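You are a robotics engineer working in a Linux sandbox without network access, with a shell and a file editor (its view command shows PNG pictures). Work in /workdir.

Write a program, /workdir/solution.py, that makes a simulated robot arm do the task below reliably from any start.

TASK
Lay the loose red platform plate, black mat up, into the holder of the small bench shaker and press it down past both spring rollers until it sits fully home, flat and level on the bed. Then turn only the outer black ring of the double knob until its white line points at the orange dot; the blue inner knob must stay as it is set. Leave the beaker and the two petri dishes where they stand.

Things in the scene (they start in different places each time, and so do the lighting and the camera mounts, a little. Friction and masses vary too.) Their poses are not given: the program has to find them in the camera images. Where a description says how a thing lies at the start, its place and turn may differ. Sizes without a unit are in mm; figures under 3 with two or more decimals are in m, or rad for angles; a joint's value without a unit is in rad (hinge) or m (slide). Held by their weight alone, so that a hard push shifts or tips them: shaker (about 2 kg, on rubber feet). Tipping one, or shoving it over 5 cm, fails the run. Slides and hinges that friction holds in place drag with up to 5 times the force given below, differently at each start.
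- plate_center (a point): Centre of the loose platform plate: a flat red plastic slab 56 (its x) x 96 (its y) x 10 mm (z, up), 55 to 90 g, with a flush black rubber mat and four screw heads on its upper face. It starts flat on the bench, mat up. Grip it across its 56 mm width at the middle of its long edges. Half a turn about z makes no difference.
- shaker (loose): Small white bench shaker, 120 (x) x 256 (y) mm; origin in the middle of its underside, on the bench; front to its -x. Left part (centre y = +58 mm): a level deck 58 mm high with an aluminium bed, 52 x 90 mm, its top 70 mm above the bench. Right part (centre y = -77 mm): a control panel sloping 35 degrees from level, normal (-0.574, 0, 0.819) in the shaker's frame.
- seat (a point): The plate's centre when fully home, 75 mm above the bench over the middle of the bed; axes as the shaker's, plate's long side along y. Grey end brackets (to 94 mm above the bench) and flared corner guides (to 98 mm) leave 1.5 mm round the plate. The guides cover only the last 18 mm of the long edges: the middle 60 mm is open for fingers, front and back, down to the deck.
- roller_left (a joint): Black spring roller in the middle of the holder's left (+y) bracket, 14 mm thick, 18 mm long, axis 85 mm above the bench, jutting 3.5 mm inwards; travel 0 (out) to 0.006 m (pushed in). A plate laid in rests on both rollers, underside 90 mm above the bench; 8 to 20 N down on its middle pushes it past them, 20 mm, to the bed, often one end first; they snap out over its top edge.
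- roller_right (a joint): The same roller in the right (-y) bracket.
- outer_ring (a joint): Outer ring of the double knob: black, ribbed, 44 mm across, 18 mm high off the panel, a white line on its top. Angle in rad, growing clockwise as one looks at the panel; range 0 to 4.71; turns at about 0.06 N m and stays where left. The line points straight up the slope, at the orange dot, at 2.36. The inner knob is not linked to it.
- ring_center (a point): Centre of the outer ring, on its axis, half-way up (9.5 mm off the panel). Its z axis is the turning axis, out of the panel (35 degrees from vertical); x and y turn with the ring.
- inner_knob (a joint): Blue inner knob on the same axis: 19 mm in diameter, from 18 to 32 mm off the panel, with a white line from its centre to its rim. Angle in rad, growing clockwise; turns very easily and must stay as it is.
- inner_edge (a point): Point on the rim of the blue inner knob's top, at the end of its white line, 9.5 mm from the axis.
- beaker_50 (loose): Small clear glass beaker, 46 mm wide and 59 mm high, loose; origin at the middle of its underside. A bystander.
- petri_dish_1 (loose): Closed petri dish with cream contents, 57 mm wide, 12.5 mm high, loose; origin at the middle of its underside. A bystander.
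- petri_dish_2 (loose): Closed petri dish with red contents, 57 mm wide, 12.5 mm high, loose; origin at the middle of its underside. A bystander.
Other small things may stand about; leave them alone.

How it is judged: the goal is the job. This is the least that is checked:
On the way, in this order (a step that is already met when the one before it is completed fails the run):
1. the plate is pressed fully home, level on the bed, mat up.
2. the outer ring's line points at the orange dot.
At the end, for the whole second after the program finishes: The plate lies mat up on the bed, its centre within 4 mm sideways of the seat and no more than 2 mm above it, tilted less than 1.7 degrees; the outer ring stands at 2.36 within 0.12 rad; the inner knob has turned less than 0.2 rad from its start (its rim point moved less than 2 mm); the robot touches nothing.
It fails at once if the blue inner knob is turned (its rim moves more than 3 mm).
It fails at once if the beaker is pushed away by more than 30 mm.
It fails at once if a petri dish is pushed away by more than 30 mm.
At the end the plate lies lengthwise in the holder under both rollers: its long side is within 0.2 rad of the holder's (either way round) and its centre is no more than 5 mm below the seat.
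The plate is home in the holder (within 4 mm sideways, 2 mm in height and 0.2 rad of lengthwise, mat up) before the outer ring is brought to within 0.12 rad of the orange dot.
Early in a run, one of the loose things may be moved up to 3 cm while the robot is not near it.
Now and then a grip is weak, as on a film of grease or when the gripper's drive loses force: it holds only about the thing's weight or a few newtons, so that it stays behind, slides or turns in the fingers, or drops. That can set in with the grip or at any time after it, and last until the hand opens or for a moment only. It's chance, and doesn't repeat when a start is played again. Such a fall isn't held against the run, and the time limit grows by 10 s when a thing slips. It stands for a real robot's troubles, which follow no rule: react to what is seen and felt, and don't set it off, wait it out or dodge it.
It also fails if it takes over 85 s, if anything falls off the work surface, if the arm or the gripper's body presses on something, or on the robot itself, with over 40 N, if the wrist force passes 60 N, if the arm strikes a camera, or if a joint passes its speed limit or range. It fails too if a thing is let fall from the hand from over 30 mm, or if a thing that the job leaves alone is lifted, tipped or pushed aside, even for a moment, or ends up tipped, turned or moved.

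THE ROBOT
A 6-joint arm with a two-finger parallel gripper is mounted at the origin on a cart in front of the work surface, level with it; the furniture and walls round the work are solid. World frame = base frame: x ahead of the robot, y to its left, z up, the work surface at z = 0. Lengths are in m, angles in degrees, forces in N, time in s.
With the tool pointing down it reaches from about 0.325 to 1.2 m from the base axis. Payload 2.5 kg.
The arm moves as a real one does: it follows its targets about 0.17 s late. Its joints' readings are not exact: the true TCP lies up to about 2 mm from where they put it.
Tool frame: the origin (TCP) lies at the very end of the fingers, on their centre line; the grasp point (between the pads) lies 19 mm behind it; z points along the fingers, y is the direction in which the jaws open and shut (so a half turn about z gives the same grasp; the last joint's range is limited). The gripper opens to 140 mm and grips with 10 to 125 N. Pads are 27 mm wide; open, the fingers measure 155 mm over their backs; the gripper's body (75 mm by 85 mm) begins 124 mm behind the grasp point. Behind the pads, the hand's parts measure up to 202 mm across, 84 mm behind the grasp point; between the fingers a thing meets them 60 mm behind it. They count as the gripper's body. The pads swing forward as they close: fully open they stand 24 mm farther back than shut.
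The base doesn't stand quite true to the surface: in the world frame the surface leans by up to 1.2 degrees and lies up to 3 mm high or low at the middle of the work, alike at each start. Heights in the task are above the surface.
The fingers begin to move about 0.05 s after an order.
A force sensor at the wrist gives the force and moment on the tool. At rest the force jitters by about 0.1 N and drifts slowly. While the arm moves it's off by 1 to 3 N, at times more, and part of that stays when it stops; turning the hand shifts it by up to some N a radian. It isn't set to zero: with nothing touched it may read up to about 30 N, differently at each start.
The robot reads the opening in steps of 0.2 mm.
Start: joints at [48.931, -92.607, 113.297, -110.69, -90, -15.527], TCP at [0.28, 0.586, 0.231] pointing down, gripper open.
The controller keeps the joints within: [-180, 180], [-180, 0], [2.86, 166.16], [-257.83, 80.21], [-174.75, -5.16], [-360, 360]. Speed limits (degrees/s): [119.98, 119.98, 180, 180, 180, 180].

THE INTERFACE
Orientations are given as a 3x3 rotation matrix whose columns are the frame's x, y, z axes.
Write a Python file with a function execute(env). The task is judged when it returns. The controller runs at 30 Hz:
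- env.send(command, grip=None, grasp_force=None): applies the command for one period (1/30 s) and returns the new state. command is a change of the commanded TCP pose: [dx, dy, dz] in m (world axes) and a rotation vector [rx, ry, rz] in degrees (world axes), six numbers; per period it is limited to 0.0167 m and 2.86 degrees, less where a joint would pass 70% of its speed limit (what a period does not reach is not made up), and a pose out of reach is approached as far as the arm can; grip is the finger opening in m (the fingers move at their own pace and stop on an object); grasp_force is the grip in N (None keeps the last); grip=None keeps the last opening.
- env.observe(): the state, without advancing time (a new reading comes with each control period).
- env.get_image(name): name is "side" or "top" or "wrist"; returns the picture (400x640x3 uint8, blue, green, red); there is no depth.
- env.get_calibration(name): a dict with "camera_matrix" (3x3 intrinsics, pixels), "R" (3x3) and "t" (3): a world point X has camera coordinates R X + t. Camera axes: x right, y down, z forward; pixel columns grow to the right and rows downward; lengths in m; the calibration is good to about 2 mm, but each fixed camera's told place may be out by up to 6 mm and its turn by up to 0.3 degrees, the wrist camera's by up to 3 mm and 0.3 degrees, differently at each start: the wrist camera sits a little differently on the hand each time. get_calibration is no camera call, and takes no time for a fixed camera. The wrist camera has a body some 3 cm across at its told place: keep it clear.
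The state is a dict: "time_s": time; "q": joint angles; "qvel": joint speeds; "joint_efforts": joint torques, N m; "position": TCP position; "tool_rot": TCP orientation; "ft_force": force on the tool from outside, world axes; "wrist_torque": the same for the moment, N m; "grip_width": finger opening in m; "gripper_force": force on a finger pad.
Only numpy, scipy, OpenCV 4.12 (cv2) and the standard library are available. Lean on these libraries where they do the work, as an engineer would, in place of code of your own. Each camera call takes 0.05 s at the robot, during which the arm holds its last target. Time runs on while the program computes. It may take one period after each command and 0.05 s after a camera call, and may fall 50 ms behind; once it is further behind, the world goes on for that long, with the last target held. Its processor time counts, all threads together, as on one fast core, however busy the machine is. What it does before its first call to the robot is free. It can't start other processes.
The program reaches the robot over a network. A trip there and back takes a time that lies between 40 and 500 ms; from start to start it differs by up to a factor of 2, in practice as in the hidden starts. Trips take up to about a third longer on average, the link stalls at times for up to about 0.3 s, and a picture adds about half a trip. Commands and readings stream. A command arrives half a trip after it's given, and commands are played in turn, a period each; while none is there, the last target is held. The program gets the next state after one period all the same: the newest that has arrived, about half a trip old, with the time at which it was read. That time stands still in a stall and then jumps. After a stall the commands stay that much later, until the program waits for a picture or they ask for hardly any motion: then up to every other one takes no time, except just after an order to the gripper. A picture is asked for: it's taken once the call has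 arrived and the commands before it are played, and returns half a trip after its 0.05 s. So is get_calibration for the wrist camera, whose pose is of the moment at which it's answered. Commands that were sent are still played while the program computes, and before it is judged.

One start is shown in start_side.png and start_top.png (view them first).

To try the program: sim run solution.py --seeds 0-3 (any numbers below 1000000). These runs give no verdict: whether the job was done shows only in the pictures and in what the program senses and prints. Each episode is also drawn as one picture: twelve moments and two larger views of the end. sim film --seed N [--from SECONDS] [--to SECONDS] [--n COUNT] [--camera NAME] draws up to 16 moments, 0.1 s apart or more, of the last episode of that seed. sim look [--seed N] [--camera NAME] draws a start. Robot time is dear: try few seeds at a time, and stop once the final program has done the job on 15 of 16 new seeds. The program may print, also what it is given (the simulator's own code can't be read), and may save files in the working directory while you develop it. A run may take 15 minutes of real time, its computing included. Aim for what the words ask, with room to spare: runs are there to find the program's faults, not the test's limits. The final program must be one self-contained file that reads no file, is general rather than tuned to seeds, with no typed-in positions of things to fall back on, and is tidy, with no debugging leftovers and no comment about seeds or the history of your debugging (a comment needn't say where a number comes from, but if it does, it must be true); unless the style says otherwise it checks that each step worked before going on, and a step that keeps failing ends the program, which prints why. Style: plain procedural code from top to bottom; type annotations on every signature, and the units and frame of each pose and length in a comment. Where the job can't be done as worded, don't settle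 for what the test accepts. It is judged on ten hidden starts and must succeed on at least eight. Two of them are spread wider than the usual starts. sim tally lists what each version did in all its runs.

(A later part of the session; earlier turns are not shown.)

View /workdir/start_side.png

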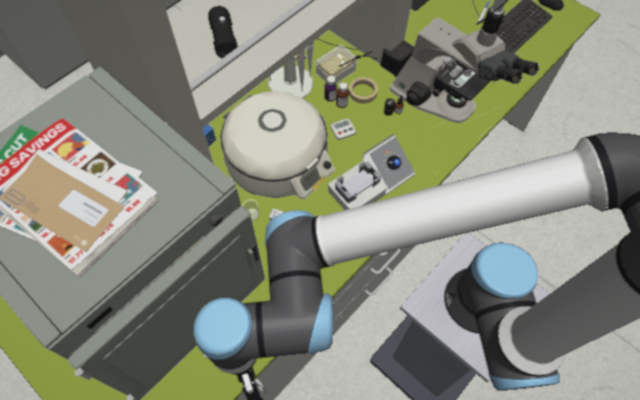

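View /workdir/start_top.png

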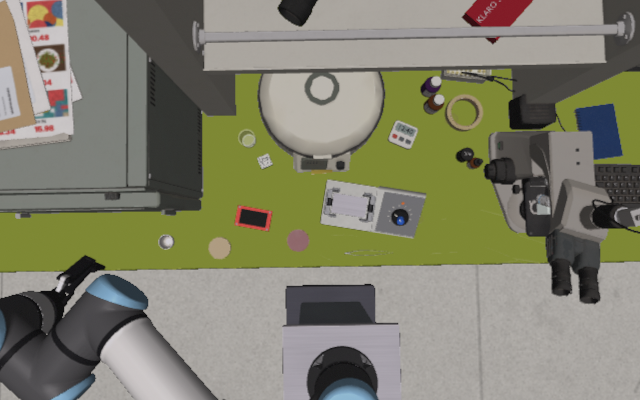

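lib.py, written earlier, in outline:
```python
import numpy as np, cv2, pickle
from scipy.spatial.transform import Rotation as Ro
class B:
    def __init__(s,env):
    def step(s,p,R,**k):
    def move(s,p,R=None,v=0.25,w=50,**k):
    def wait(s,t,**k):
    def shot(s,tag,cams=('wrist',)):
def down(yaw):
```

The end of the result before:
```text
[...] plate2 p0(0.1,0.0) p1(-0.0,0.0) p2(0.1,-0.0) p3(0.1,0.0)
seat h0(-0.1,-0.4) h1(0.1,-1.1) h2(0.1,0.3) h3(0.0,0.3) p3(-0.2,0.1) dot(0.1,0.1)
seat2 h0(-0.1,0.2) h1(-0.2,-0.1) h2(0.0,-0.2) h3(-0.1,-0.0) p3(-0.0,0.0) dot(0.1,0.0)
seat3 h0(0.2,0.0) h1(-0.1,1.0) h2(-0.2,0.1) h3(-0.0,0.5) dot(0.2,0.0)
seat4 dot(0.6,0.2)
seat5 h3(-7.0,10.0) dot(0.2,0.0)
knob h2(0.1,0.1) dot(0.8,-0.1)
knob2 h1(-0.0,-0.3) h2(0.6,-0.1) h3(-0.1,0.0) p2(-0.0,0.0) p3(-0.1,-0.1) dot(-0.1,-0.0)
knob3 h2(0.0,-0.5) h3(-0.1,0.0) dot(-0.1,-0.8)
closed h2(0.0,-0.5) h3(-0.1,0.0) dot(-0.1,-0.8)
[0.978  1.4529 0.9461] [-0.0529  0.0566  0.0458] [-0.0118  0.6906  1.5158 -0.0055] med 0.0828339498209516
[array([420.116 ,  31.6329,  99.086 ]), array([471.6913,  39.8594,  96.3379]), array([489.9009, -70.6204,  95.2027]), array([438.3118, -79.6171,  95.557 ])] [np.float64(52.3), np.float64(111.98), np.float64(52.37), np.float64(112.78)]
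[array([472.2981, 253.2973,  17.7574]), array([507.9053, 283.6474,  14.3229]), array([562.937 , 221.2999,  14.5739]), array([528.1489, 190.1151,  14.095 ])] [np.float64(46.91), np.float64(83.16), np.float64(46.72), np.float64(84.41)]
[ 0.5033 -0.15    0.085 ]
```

```bash
cd /workdir; for s in $(seq 48 99); do f=$(sim look --seed $s --camera top | awk '{print $2}'); mv $f tops/$s.png; done; cat > reg.py <<'E'
import pickle,cv2,numpy as np
from lib import *
im0,c0=pickle.load(open('d/p0.pkl','rb'))['top'];K=c0['camera_matrix']
g=lambda i:cv2.cvtColor(i,6)
m=np.zeros((400,640),np.uint8);m[70:150,385:500]=255;m[100:215,590:]=255;m[90:125,200:250]=255;m[140:175,295:365]=255;m[245:272,330:520]=255;m[170:215,170:215]=255;m[205:215,10:200]=255
sift=cv2.SIFT_create(contrastThreshold=.02);up=lambda i:cv2.resize(i,None,fx=2,fy=2)
k0,d0=sift.detectAndCompute(up(g(im0)),up(m));C={}
for s in range(100):
    im=cv2.imread(f'tops/{s}.png');k,d=sift.detectAndCompute(up(g(im)),None)
    ms=[a for a,b in cv2.BFMatcher().knnMatch(d0,d,2) if a.distance<.75*b.distance]
    X=np.array([bp(c0,np.array(k0[a.queryIdx].pt)/2-.25,0.015) for a in ms]);u=np.array([k[a.trainIdx].pt for a in ms])/2-.25
    M,inl=cv2.estimateAffinePartial2D(X[:,:2]*[1,-1],u,ransacReprojThreshold=3);i=inl.ravel()>0
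    from scipy.optimize import least_squares
    r0=Ro.from_matrix(c0['R']);o0=-c0['R'].T@c0['t']
    def f(x):
        c=(Ro.from_rotvec(x[:3])*r0).apply(X[i]-o0-x[3:])@K.T;return np.r_[(c[:,:2]/c[:,2:]-u[i]).ravel(),x[:3]/.02,x[3:]/.02]
    x=least_squares(f,np.zeros(6),loss='soft_l1').x;R=(Ro.from_rotvec(x[:3])*r0).as_matrix()
    C[s]=dict(camera_matrix=K,R=R,t=-R@(o0+x[3:]))
pickle.dump(C,open('d/cals.pkl','wb'))
T=[];P=[]
for s in range(100):
    im=cv2.imread(f'tops/{s}.png');f=im.astype(int);b=(f[...,0]-f[...,2]);b[:150]=0;b[260:]=0;b[:,530:]=0;b[:,:300]=0
    y,x=np.unravel_index(cv2.GaussianBlur(b.astype('f'),(0,0),2).argmax(),b.shape);P.append(bp(C[s],(x,y),.087))
    T.append(cv2.resize(im[y-20:y+16,x-18:x+18],None,fx=4,fy=4,interpolation=cv2.INTER_CUBIC))
P=np.array(P);print(P.min(0),P.max(0),[(s,P[s,:2].round(3)) for s in np.argsort(np.hypot(*P[:,:2].T))[:8]])
cv2.imwrite('z.png',np.vstack([np.hstack(T[i:i+10]) for i in range(0,100,10)]))
im=[cv2.imread(f'tops/{i}.png')[90:280,140:520].copy() for i in range(48,100)]
for i,m in enumerate(im): cv2.putText(m,str(i+48),(5,20),0,0.6,(0,255,255),2)
cv2.imwrite('m0.png',np.vstack([np.hstack(im[i:i+5]) for i in range(0,50,5)]))
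sh,_=pickle.load(open('d/p1.pkl','rb'));W={t:(im,cal,st) for t,c,im,cal,st in sh if c=='wrist'}
x,Q,Rc0,pc0=pickle.load(open('d/ba.pkl','rb'));Rc=Rc0@Ro.from_rotvec(x[3:6]).as_matrix();pc=pc0+x[:3];O=[]
for t in('plate','plate2','closed'):
    Y,Z=np.meshgrid(np.arange(-120,120,.4),np.arange(20,-180,-.4));X=np.stack([Y*0+13.5,Y,Z],-1)/1e3
    c=(X-pc)@Rc@W[t][1]['camera_matrix'].T;u=(c[...,:2]/c[...,2:]).astype('f');o=cv2.remap(W[t][0],u,None,1);o=(255*(o/255)**.5).astype('u1')
    o[::50,::2]=(0,0,255);o[::2,::50]=(0,0,255);O.append(o)
cv2.imwrite('m1.png',np.hstack(O))
E
python3 reg.py
```

View /workdir/z.png

View /workdir/m0.png

View /workdir/m1.png

```text
[ 0.4256 -0.2865  0.087 ] [ 0.473  -0.1479  0.087 ] [(np.int64(12), array([ 0.431, -0.152])), (np.int64(19), array([ 0.431, -0.156])), (np.int64(94), array([ 0.426, -0.174])), (np.int64(91), array([ 0.434, -0.159])), (np.int64(58), array([ 0.435, -0.166])), (np.int64(89), array([ 0.433, -0.176])), (np.int64(18), array([ 0.431, -0.182])), (np.int64(7), array([ 0.441, -0.159]))]
```

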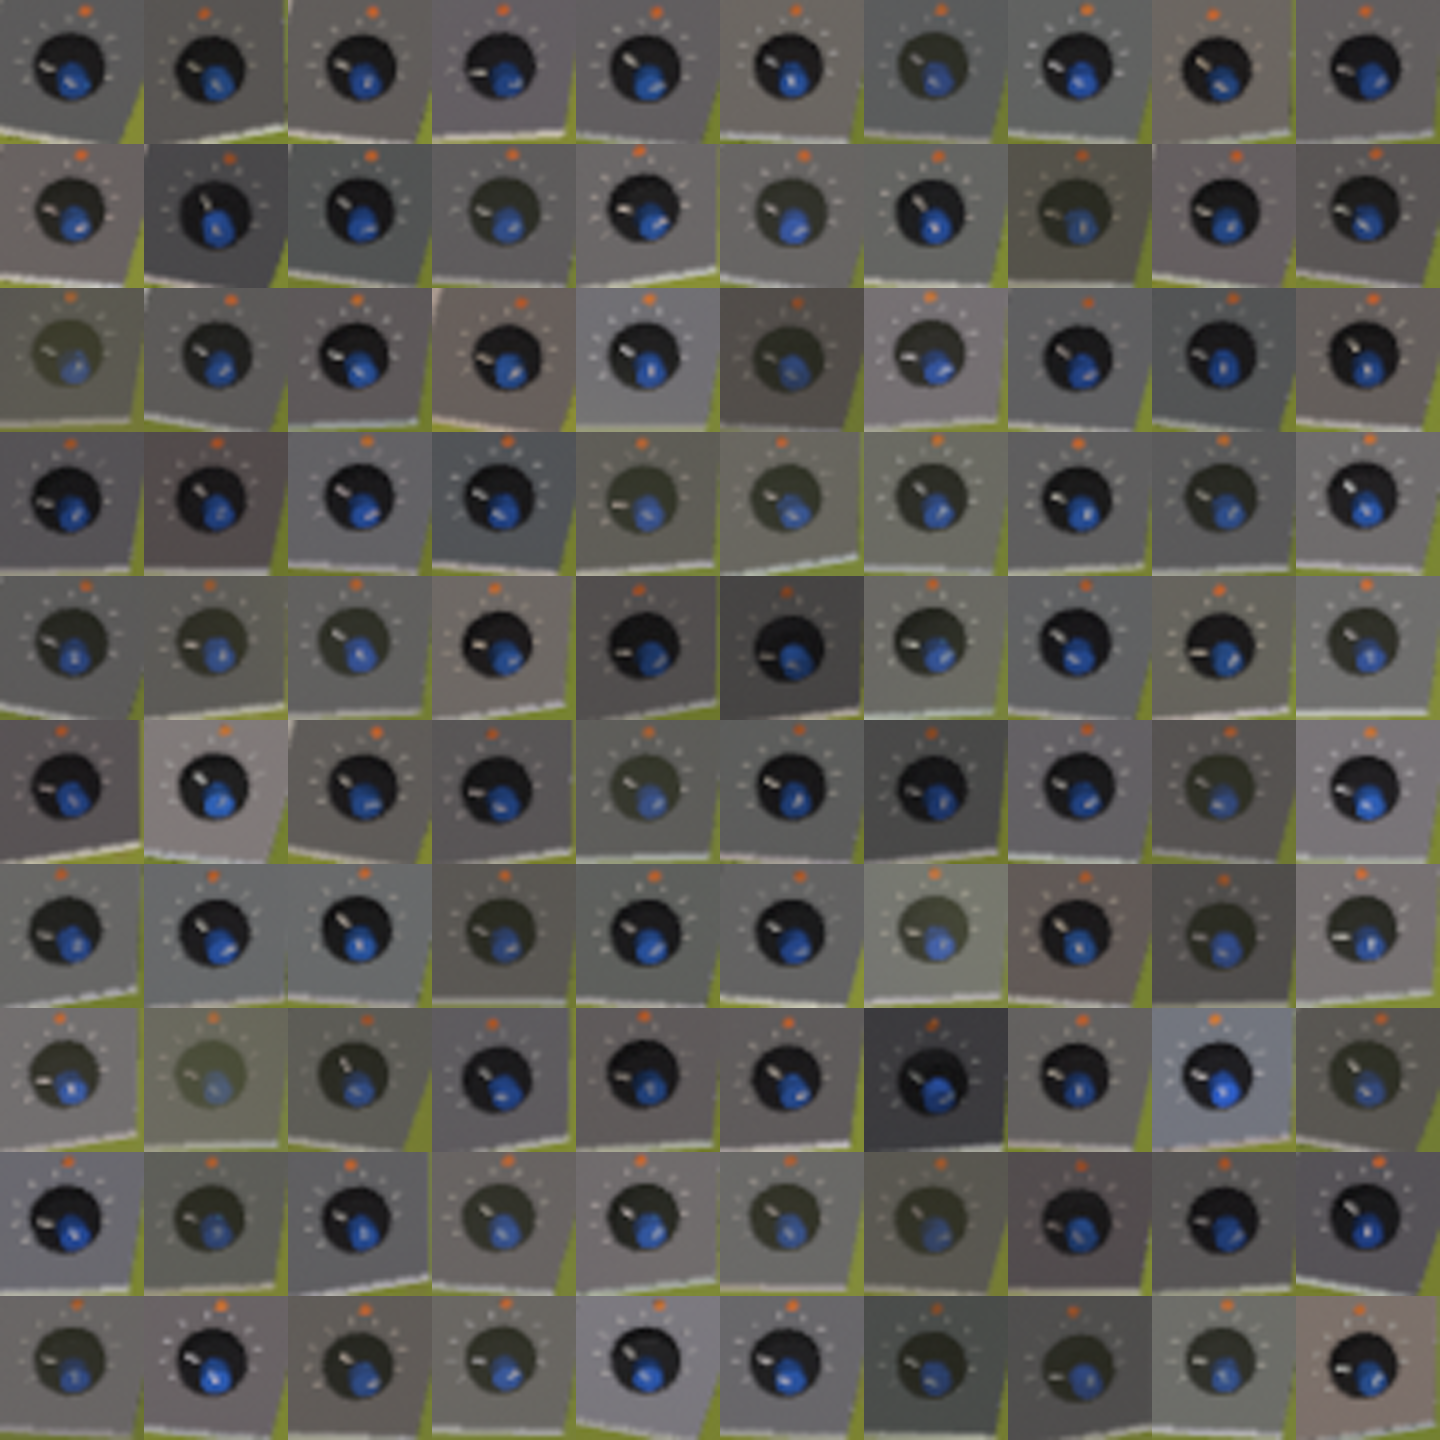

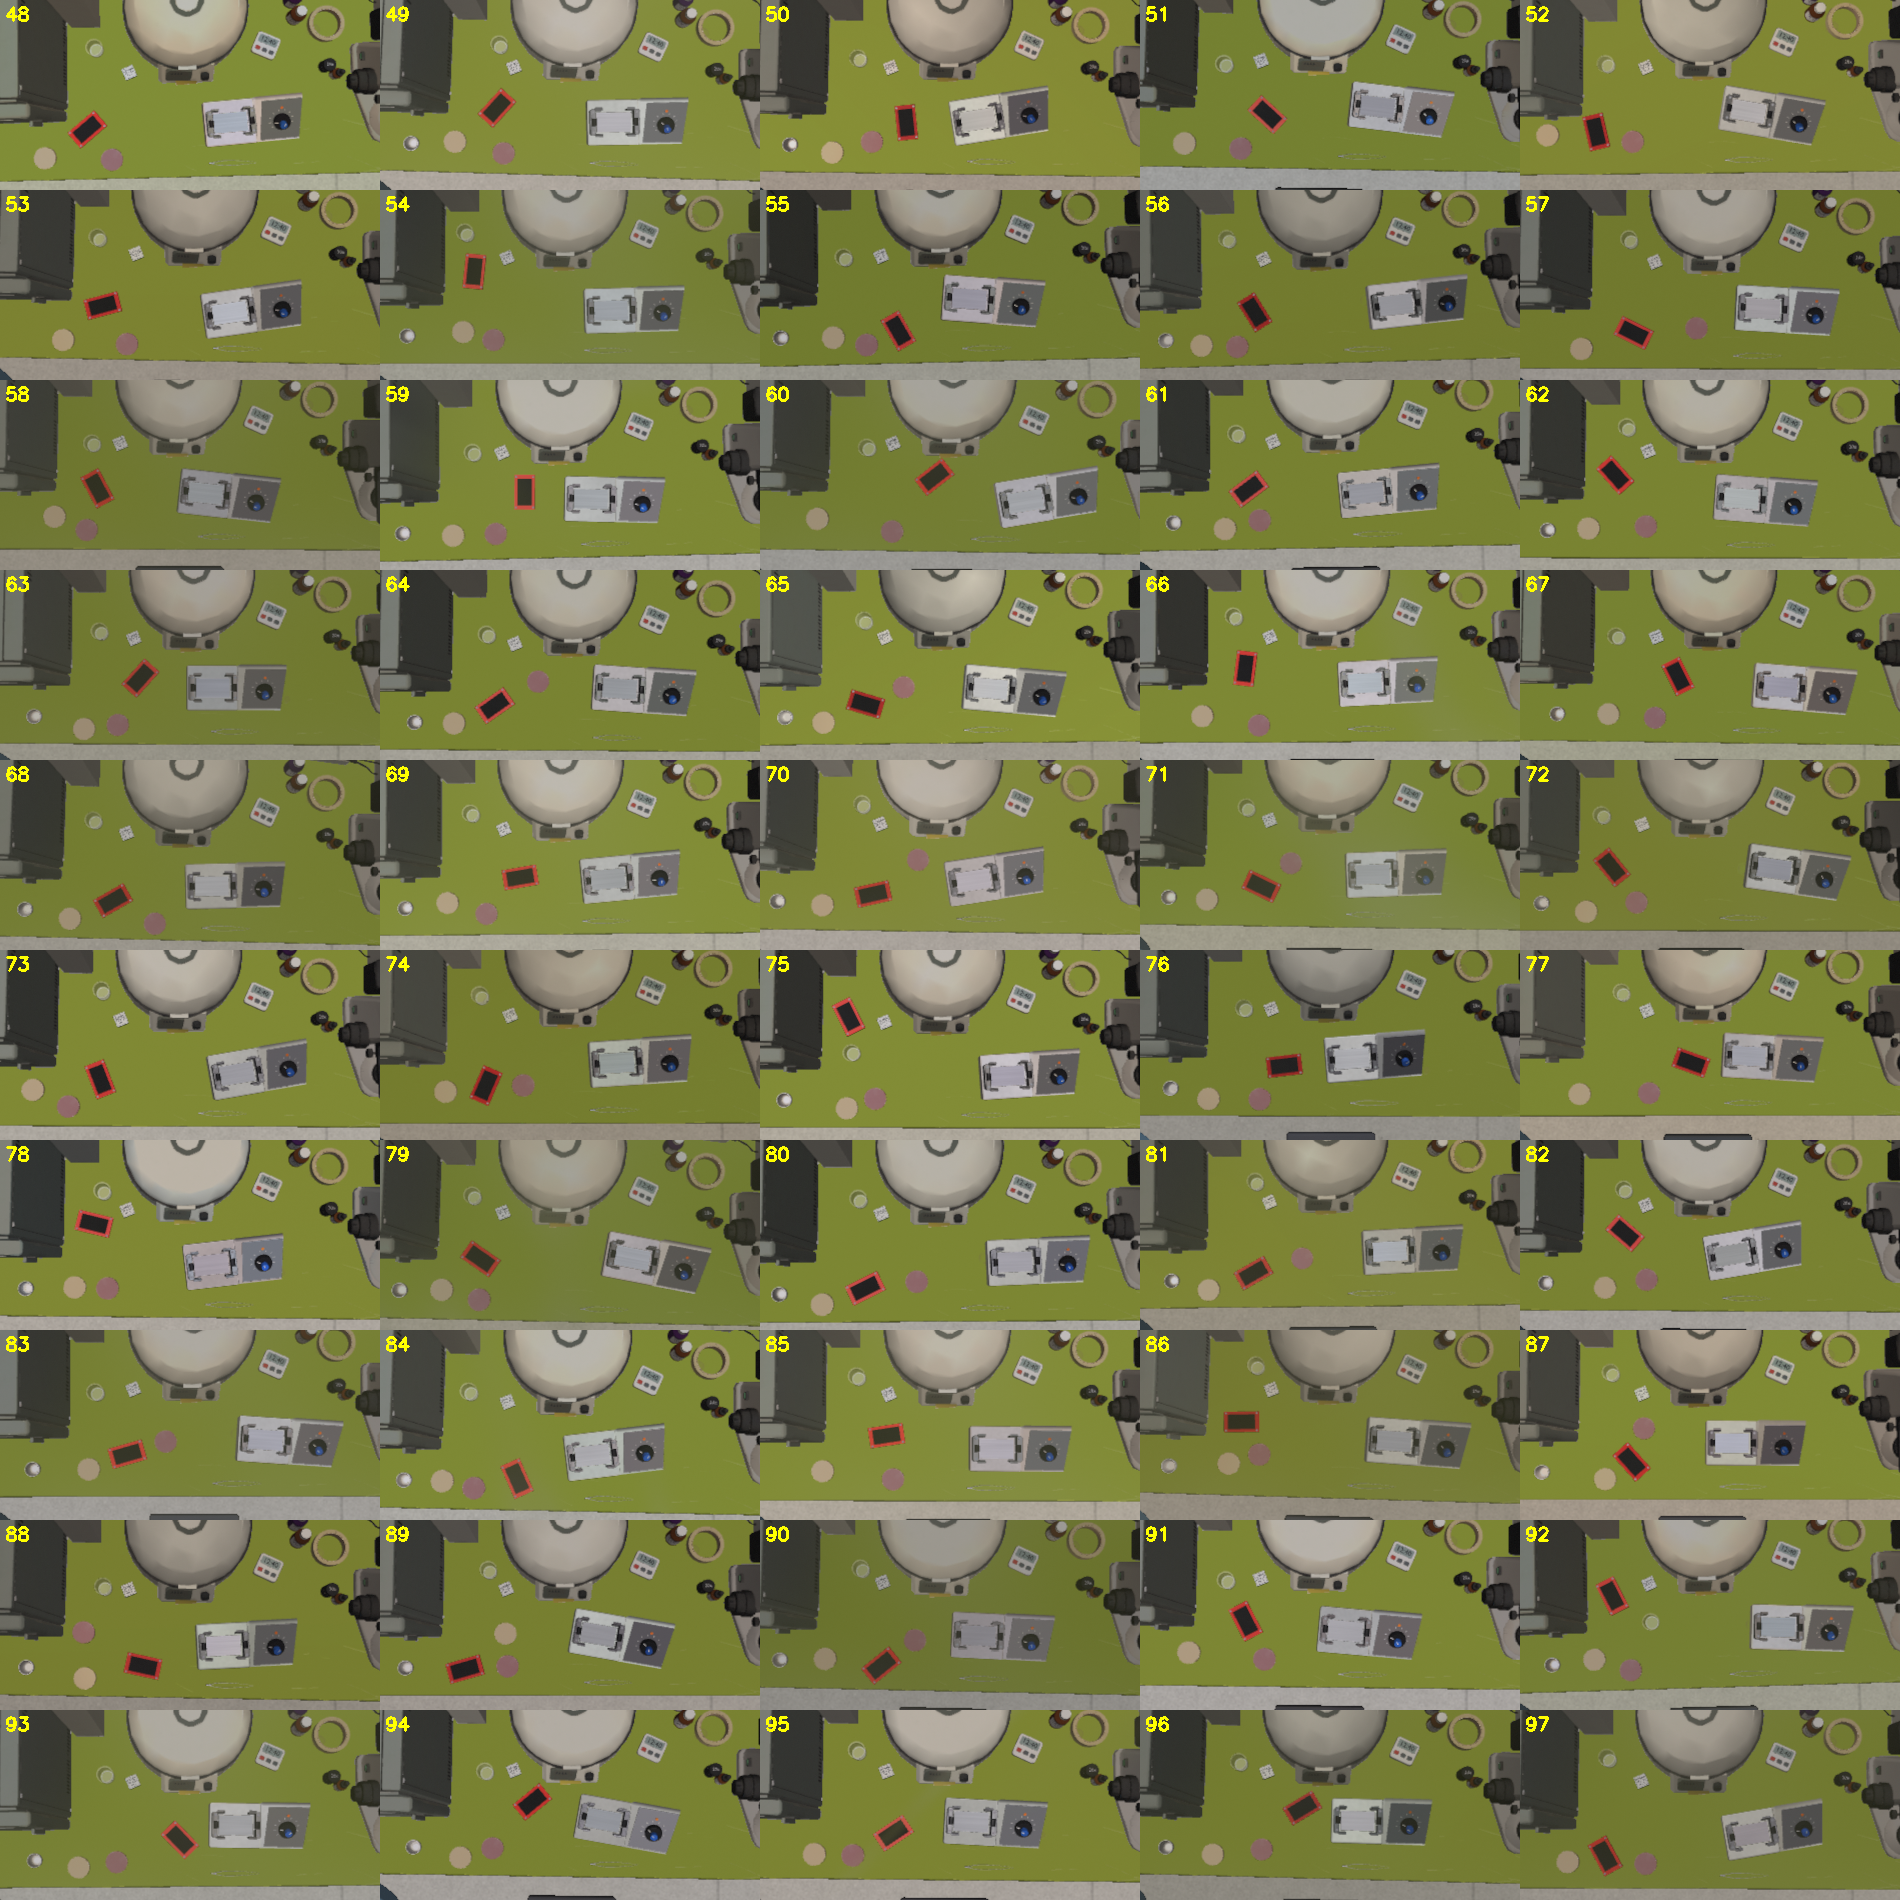

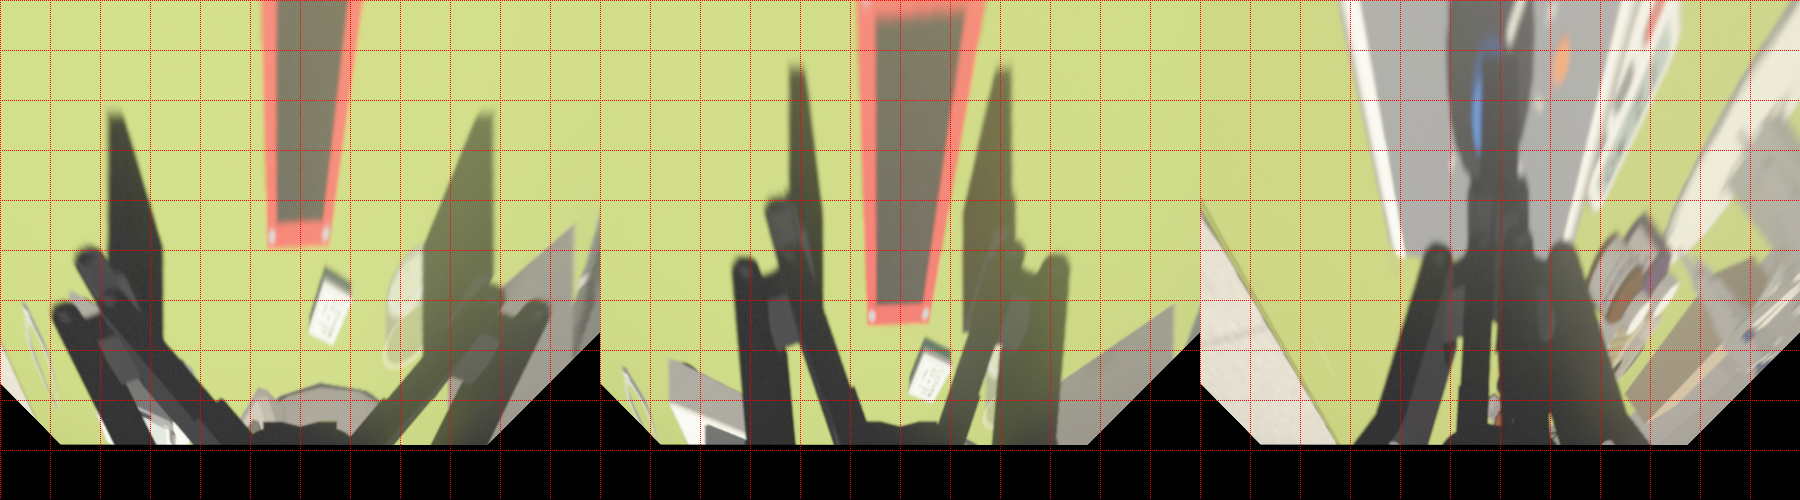

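```bash
cd /workdir; cat > ba2.py <<'E'
import pickle,cv2,numpy as np
from lib import *
from scipy.optimize import least_squares
sh,_=pickle.load(open('d/p1.pkl','rb'))
W={t:(im,cal,st) for t,c,im,cal,st in sh if c=='wrist'}
x0,Q,Rc0,pc0=pickle.load(open('d/ba.pkl','rb'));K=W['seat'][1]['camera_matrix']
def proj(t,X,x=x0):
    s=W[t][2];Rc=Rc0@Ro.from_rotvec(x[3:6]).as_matrix()
    c=((X-s['position'])@s['tool_rot']-pc0-x[:3])@Rc;u=c[...,:2]/c[...,2:]
    if len(x)>9: u=u*(1+x[9]*(u*u).sum(-1,keepdims=True))*(1+x[6])+x[7:9]/K[0,0]
    return u*K[0,0]+K[:2,2]
RES=.0004
def rect(t,c,R,h):
    a=np.arange(-h,h+1)*RES;U,V=np.meshgrid(a,a)
    return cv2.remap(W[t][0].astype('f'),proj(t,c+U[...,None]*R[:,0]+V[...,None]*R[:,1]).astype('f'),None,cv2.INTER_CUBIC)
def spot(t,c,R,r,ch):
    g=rect(t,c,R,26)@np.array(ch,'f');g=cv2.GaussianBlur(g,(0,0),1.5)
    n=int(round(r/RES));k=cv2.circle(np.zeros((2*n+1,2*n+1),'u1'),(n,n),n,1)
    s=(g-cv2.dilate(g,k))[13:-13,13:-13]
    if s.max()<12:return None
    m=cv2.moments(np.maximum(s-.3*s.max(),0));d=np.array([m['m10'],m['m01']])/m['m00']-13
    return proj(t,c+R[:,:2]@d*RES),s.max()
Rs=Ro.from_euler('z',9.2,degrees=True).as_matrix();Rk=Rs@Ro.from_euler('y',-35,degrees=True).as_matrix()
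Q['h0'][2]=.096;Q['h0'][1]-=.001
im=rect('knob2',Q['dot']-.04*Rk[:,0],Rk,150);im[::25,::2]=(0,0,255);im[::2,::25]=(0,0,255)
im2=rect('plate2',np.mean([Q['p%d'%i] for i in range(4)],0),Ro.from_euler('z',41.3,degrees=True).as_matrix(),150);im2[::25,::2]=(255,0,0);im2[::2,::25]=(255,0,0)
im3=rect('knob2',Q['dot']-.04*Rk[:,0]+.018*Rk[:,2],Rk,150);im3[::25,::2]=(0,0,255);im3[::2,::25]=(0,0,255)
cv2.imwrite('z.png',cv2.resize(np.hstack([im,im3,im2]),None,fx=2,fy=2))
for i in range(10):
    a=np.radians(-135+30*i);Q['t%d'%i]=Q['dot']-.04*Rk[:,0]+.031*(np.cos(a)*Rk[:,0]+np.sin(a)*Rk[:,1])
obs=[]
for t in W:
    if t=='start':continue
    for n,X in Q.items():
        r=spot(t,X,Rk if n[0] in'dt' else Rs,{'h':.0044,'p':.004,'d':.006,'t':.0048}[n[0]],(-1,0,1) if n=='dot' else (1,0,0))
        if r: obs.append((t,n,*r))
names=list(Q)
def res(x,intr):
    o=[proj(t,x[10:].reshape(-1,3)[names.index(n)],x[:10])-uv for t,n,uv,_ in obs]
    return np.r_[np.ravel(o),x[:3]/0.003*.1,x[3:6]/0.005*.1,x[6:10]*(np.array([1,.01,.01,1]) if intr else 1e4)]
for intr in(1,0):
    r=least_squares(res,np.r_[x0[:10],np.ravel([Q[n] for n in names])],args=(intr,),loss='soft_l1',f_scale=.2,x_scale='jac')
    x=r.x;print(x[:3]*1e3,np.degrees(x[3:6]),x[6:10],'med',np.median(abs(r.fun)))
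    P=dict(zip(names,x[10:].reshape(-1,3)))
    for k in 'hp':
        print([P[k+str(i)]*1e3 for i in range(4)],[round(float(np.linalg.norm(P[k+str(i)]-P[k+str((i+1)%4)]))*1e3,2) for i in range(4)])
    H=np.array([P['h%d'%i] for i in range(4)]);c=H.mean(0)
    R=Ro.align_vectors(H-c,[[-26,56,0],[26,56,0],[26,-56,0],[-26,-56,0]])[0];print(R.as_euler('xyz',degrees=True))
    print('dot',R.inv().apply(P['dot']-c)*1e3+[0,58,94])
    T=np.array([P['t%d'%i] for i in range(10)]);a=np.radians(-135+30*np.arange(10));U=np.c_[np.cos(a),np.sin(a),0*a]
    f=least_squares(lambda y:(y[:3]+y[6]*Ro.from_rotvec(y[3:6]).apply(U)-T).ravel()*1e3,np.r_[T.mean(0),Ro.from_matrix(Rk).as_rotvec(),.03],loss='soft_l1',f_scale=.2)
    print('dial',R.inv().apply(f.x[:3]-c)*1e3+[0,58,94],f.x[6],(R.inv()*Ro.from_rotvec(f.x[3:6])).as_euler('xyz',degrees=True),Ro.from_rotvec(f.x[3:6]).inv().apply(P['dot']-f.x[:3]),np.abs(f.fun).max())
for t in W: print(t,' '.join('%s[%d](%.1f,%.1f)'%(n,s,*r.fun[2*i:2*i+2]) for i,(tt,n,uv,s) in enumerate(obs) if tt==t))
E
python3 ba2.py
```

View /workdir/z.png

```text
[ 3.1444  0.933  -2.6968] [-0.1799  0.1967  0.1853] [ 0.001   0.6796  0.8725 -0.0006] med 0.12975090897009522
[array([420.3414,  30.9821,  96.6368]), array([472.1551,  39.1369,  96.4353]), array([490.2238, -71.204 ,  95.6639]), array([438.5562, -79.6815,  95.7219])] [52.45, 111.81, 52.36, 112.16]
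[array([473.448 , 252.5012,  13.0696]), array([508.5789, 283.7094,  13.9685]), array([564.8321, 220.5804,  12.0273]), array([529.3802, 189.7505,  12.5498])] [47.0, 84.58, 46.98, 84.06]
[0.4313 0.1407 9.2899]
dot [ 26.176  -78.1672  84.3663]
dial [ -5.2182 -78.3323  62.3193] 0.030849356681619512 [ -0.5493 -34.8662   0.3523] [ 0.0384 -0.      0.0001] 0.7518051911571955
[ 3.3703  0.5035 -2.476 ] [-0.0826  0.1618  0.214 ] [-0.  0.  0.  0.] med 0.13723205587862708
[array([420.3479,  31.0195,  96.7321]), array([472.1899,  39.1323,  96.536 ]), array([490.2184, -71.2088,  95.732 ]), array([438.5325, -79.6661,  95.7723])] [52.47, 111.81, 52.37, 112.17]
[array([473.5203, 252.5375,  13.1767]), array([508.6749, 283.7384,  14.1435]), array([565.0319, 220.6884,  12.142 ]), array([529.5663, 189.8285,  12.6276])] [47.01, 84.59, 47.01, 84.11]
[0.4511 0.1278 9.2678]
dot [ 26.2035 -78.2481  84.3123]
dial [ -5.2191 -78.388   62.3745] 0.03083805604509267 [ -0.5828 -34.7426   0.3577] [ 0.0383 -0.0001  0.0001] 0.8280179122213127
start 
plate p0[77](-0.0,-0.0) p1[74](-0.0,-0.1) p2[68](0.3,0.1) p3[74](0.6,-0.0)
plate2 p0[81](0.5,0.0) p1[80](0.5,0.2) p2[77](0.9,-0.1) p3[78](1.1,-0.0)
seat h0[28](-0.3,-0.0) h1[30](0.0,0.0) h2[30](-0.1,0.2) h3[32](-0.1,0.1) p2[67](-0.4,0.7) p3[70](-0.3,0.2) dot[125](-0.1,0.1) t2[17](-0.5,-0.7) t3[21](-0.1,0.1) t4[19](-0.2,0.0) t5[20](0.2,0.2) t6[19](-0.3,0.1) t7[25](-0.1,-0.1) t8[21](-0.2,-0.1) t9[24](-0.1,0.3)
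seat2 h0[28](0.1,-0.0) h1[32](0.2,0.2) h2[32](0.1,-0.0) h3[32](0.1,-0.0) p3[70](0.0,0.4) dot[135](0.1,-0.1) t4[19](0.0,-0.1) t5[22](0.2,-0.1) t6[28](0.0,-0.0) t7[27](0.2,-0.2) t8[27](0.1,0.1) t9[22](0.1,0.0)
seat3 h0[30](0.1,0.1) h1[29](0.1,0.6) h2[32](0.0,0.4) h3[33](0.1,0.4) dot[135](0.1,0.3) t2[28](-0.1,-0.3) t3[27](0.1,0.2) t4[19](0.5,0.5) t5[23](0.0,0.3) t6[27](0.2,0.3) t7[26](0.1,0.4) t8[27](0.1,0.4) t9[27](0.2,0.6)
seat4 h0[30](-0.4,0.3) h1[27](-0.2,0.2) h2[27](-0.0,0.3) h3[31](-0.1,0.1) p0[67](0.9,0.8) p1[65](0.1,1.0) p2[66](0.6,0.5) p3[68](-0.0,0.3) dot[107](0.1,0.3) t2[27](0.2,0.3) t3[20](0.1,0.3) t4[21](0.1,0.3) t5[20](0.1,0.3) t6[24](0.1,0.1) t7[26](0.0,0.2) t8[24](0.0,0.1) t9[19](-0.6,0.4)
seat5 h0[32](-0.0,0.5) h1[33](0.0,0.1) h2[29](-0.1,0.7) h3[27](-0.1,0.6) dot[129](-0.2,0.0) t1[32](0.0,0.0) t2[32](-0.1,-0.7) t3[31](-0.1,-0.0) t4[31](-0.1,-0.1) t5[31](-0.1,0.0) t6[33](-0.2,0.2) t7[32](0.1,-0.1) t8[29](0.0,-0.0) t9[26](-0.1,-0.5)
knob h0[33](0.6,-0.0) h1[31](0.8,-0.0) h2[28](0.5,-0.1) h3[29](0.8,0.0) p2[73](-0.1,-0.0) p3[60](0.0,0.1) dot[110](0.8,0.0) t1[25](0.9,0.1) t2[24](1.2,-0.0) t3[22](0.7,-0.0) t4[19](0.8,0.0) t5[22](0.9,0.1) t6[25](0.7,0.1) t7[26](0.6,0.0) t8[23](1.1,-0.1)
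knob2 h0[35](0.1,-0.1) h1[34](0.3,-0.1) h2[28](0.0,-0.3) h3[28](-0.1,-0.1) p0[65](-0.1,-0.1) p2[53](-0.4,-0.3) p3[64](-0.8,-0.5) dot[136](-0.2,-0.1) t0[32](-0.1,-0.0) t1[29](-0.0,-0.1) t2[30](-0.3,-0.4) t3[32](-0.3,-0.4) t4[29](-0.2,-0.1) t5[28](-0.1,-0.2) t6[29](-0.0,-0.2) t7[30](-0.0,-0.2) t8[30](-0.1,-0.2) t9[27](-0.1,-0.2)
knob3 h1[36](-0.1,-1.8) h2[30](-0.2,-0.2) h3[30](-0.1,-0.0) dot[138](-0.2,-0.5) t0[32](-0.0,0.0) t1[30](-0.0,-0.7) t2[26](-0.0,-1.2) t3[31](-0.2,-0.8) t4[27](-0.1,-0.5) t5[29](-0.2,-0.4) t6[29](-0.2,-0.2) t7[29](-0.0,-0.2) t8[30](-0.1,-0.3) t9[33](-0.2,-0.2)
closed h1[36](-0.1,-1.8) h2[30](-0.2,-0.2) h3[29](-0.1,-0.0) dot[138](-0.2,-0.5) t0[32](-0.0,0.0) t3[12](-1.7,-1.0) t4[27](-0.1,-0.5) t5[29](-0.3,-0.5) t6[29](-0.2,-0.3) t7[29](-0.0,-0.2) t8[30](-0.1,-0.3) t9[33](-0.2,-0.2)
[ WARN:0@0.409] global loadsave.cpp:1063 imwrite_ Unsupported depth image for selected encoder is fallbacked to CV_8U.
```

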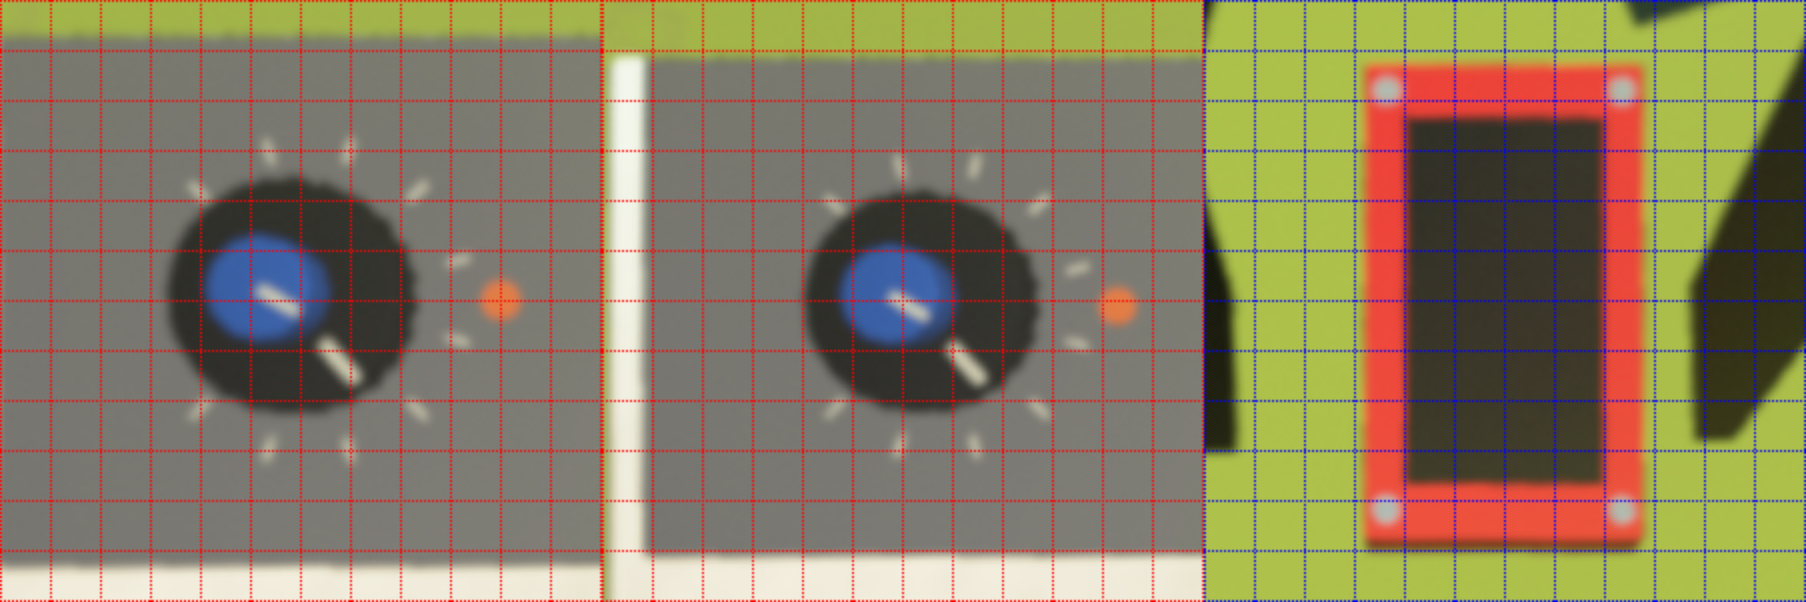

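```bash
cd /workdir; cat > fing.py <<'E'
import pickle,cv2,numpy as np
from lib import *
from scipy.optimize import least_squares
sh,_=pickle.load(open('d/p1.pkl','rb'))
W={t:(im,cal,st) for t,c,im,cal,st in sh if c=='wrist'}
x0,Q,Rc0,pc0=pickle.load(open('d/ba.pkl','rb'));K=W['seat'][1]['camera_matrix']
def pr(X,pc,Rc=Rc0):
    c=(X-pc)@Rc@K.T;return c[...,:2]/c[...,2:]
def cal(im,w,zt):
    g=im.astype('f').mean(2);pc=pc0.copy()
    for reach in(8,3,3):
        obs=[]
        for s in(-1,1):
            E=[((x,s*w/2,zt),(0,-s,0)) for x in np.linspace(-.009,.009,7)]+[((.0135,s*(w/2+y),zt),(1,0,0)) for y in (.003,.004,.005)]
            for X,n in E:
                X=np.array(X);u=pr(X,pc);d=pr(X+np.array(n)*1e-3,pc)-u;d/=np.linalg.norm(d)
                a=np.arange(-reach,reach,.1);p=cv2.remap(g,(u+a[:,None]*d)[None].astype('f'),None,cv2.INTER_CUBIC)[0]
                from scipy.ndimage import gaussian_filter1d as G
                k=G(p,5,order=1).argmax();obs.append((X,d,u+a[k]*d))
        X,d,u=map(np.array,zip(*obs))
        r=least_squares(lambda p:((pr(X,p)-u)*d).sum(1),pc,loss='soft_l1',f_scale=.3,x_scale=1e-3);pc=r.x
    return (pc-pc0)*1e3,np.abs(r.fun).max()
for t in W:
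    w=W[t][2]['grip_width']
    if w>.05: print(t,w,*cal(W[t][0],w,-.1*(np.cos(.049)-np.sqrt(1-(w/.2-.049)**2))))
print('seed0',cal(pickle.load(open('d/p0.pkl','rb'))['wrist'][0],.1399,-.024))
for tr,ro in(([3.37,.5,-2.48],[-.0826,.1618,.214]),([2.67,1.37,-1.99],[.006,-.05,.14])):
  X=np.array([[0,.07,-.024],[0,-.07,-.024]]);u=pr(X,pc0+np.array(tr)/1e3,Rc0@Ro.from_rotvec(ro,degrees=True).as_matrix())
  print('BA equiv',(least_squares(lambda p:(pr(X,p)-u).ravel(),pc0).x-pc0)*1e3)
E
python3 fing.py
```

```text
start 0.13991900000000002 [1.9326 1.4332 1.8329] 0.5583297197983927
plate 0.13991900000000002 [1.8232 1.3858 1.7229] 0.38553349807029275
plate2 0.075112 [1.8064 1.3716 2.1769] 0.2023670288221505
seat 0.13991900000000002 [1.9726 1.3569 1.5877] 0.3849590932886475
seat2 0.13991900000000002 [1.9052 1.3882 1.6448] 0.3514495218198884
seat3 0.13991900000000002 [1.862  1.3804 1.6445] 0.4154212263916529
seat4 0.13991900000000002 [1.8558 1.37   1.6045] 0.43673321420520705
seat5 0.13991900000000002 [1.7992 1.3919 1.6662] 0.5902790506234136
knob 0.13991900000000002 [1.8851 1.365  1.6607] 0.4200683389325885
knob2 0.13991900000000002 [1.4918 1.4068 1.7469] 0.3118367037784924
knob3 0.059998 [1.5754 1.4033 2.9421] 0.2178089560428544
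seed0 (array([ 2.4102, -1.2689,  2.3463]), np.float64(0.5717210617683264))
BA equiv [ 3.0571  1.0525 -2.6782]
BA equiv [ 2.658   1.0829 -1.9703]
```

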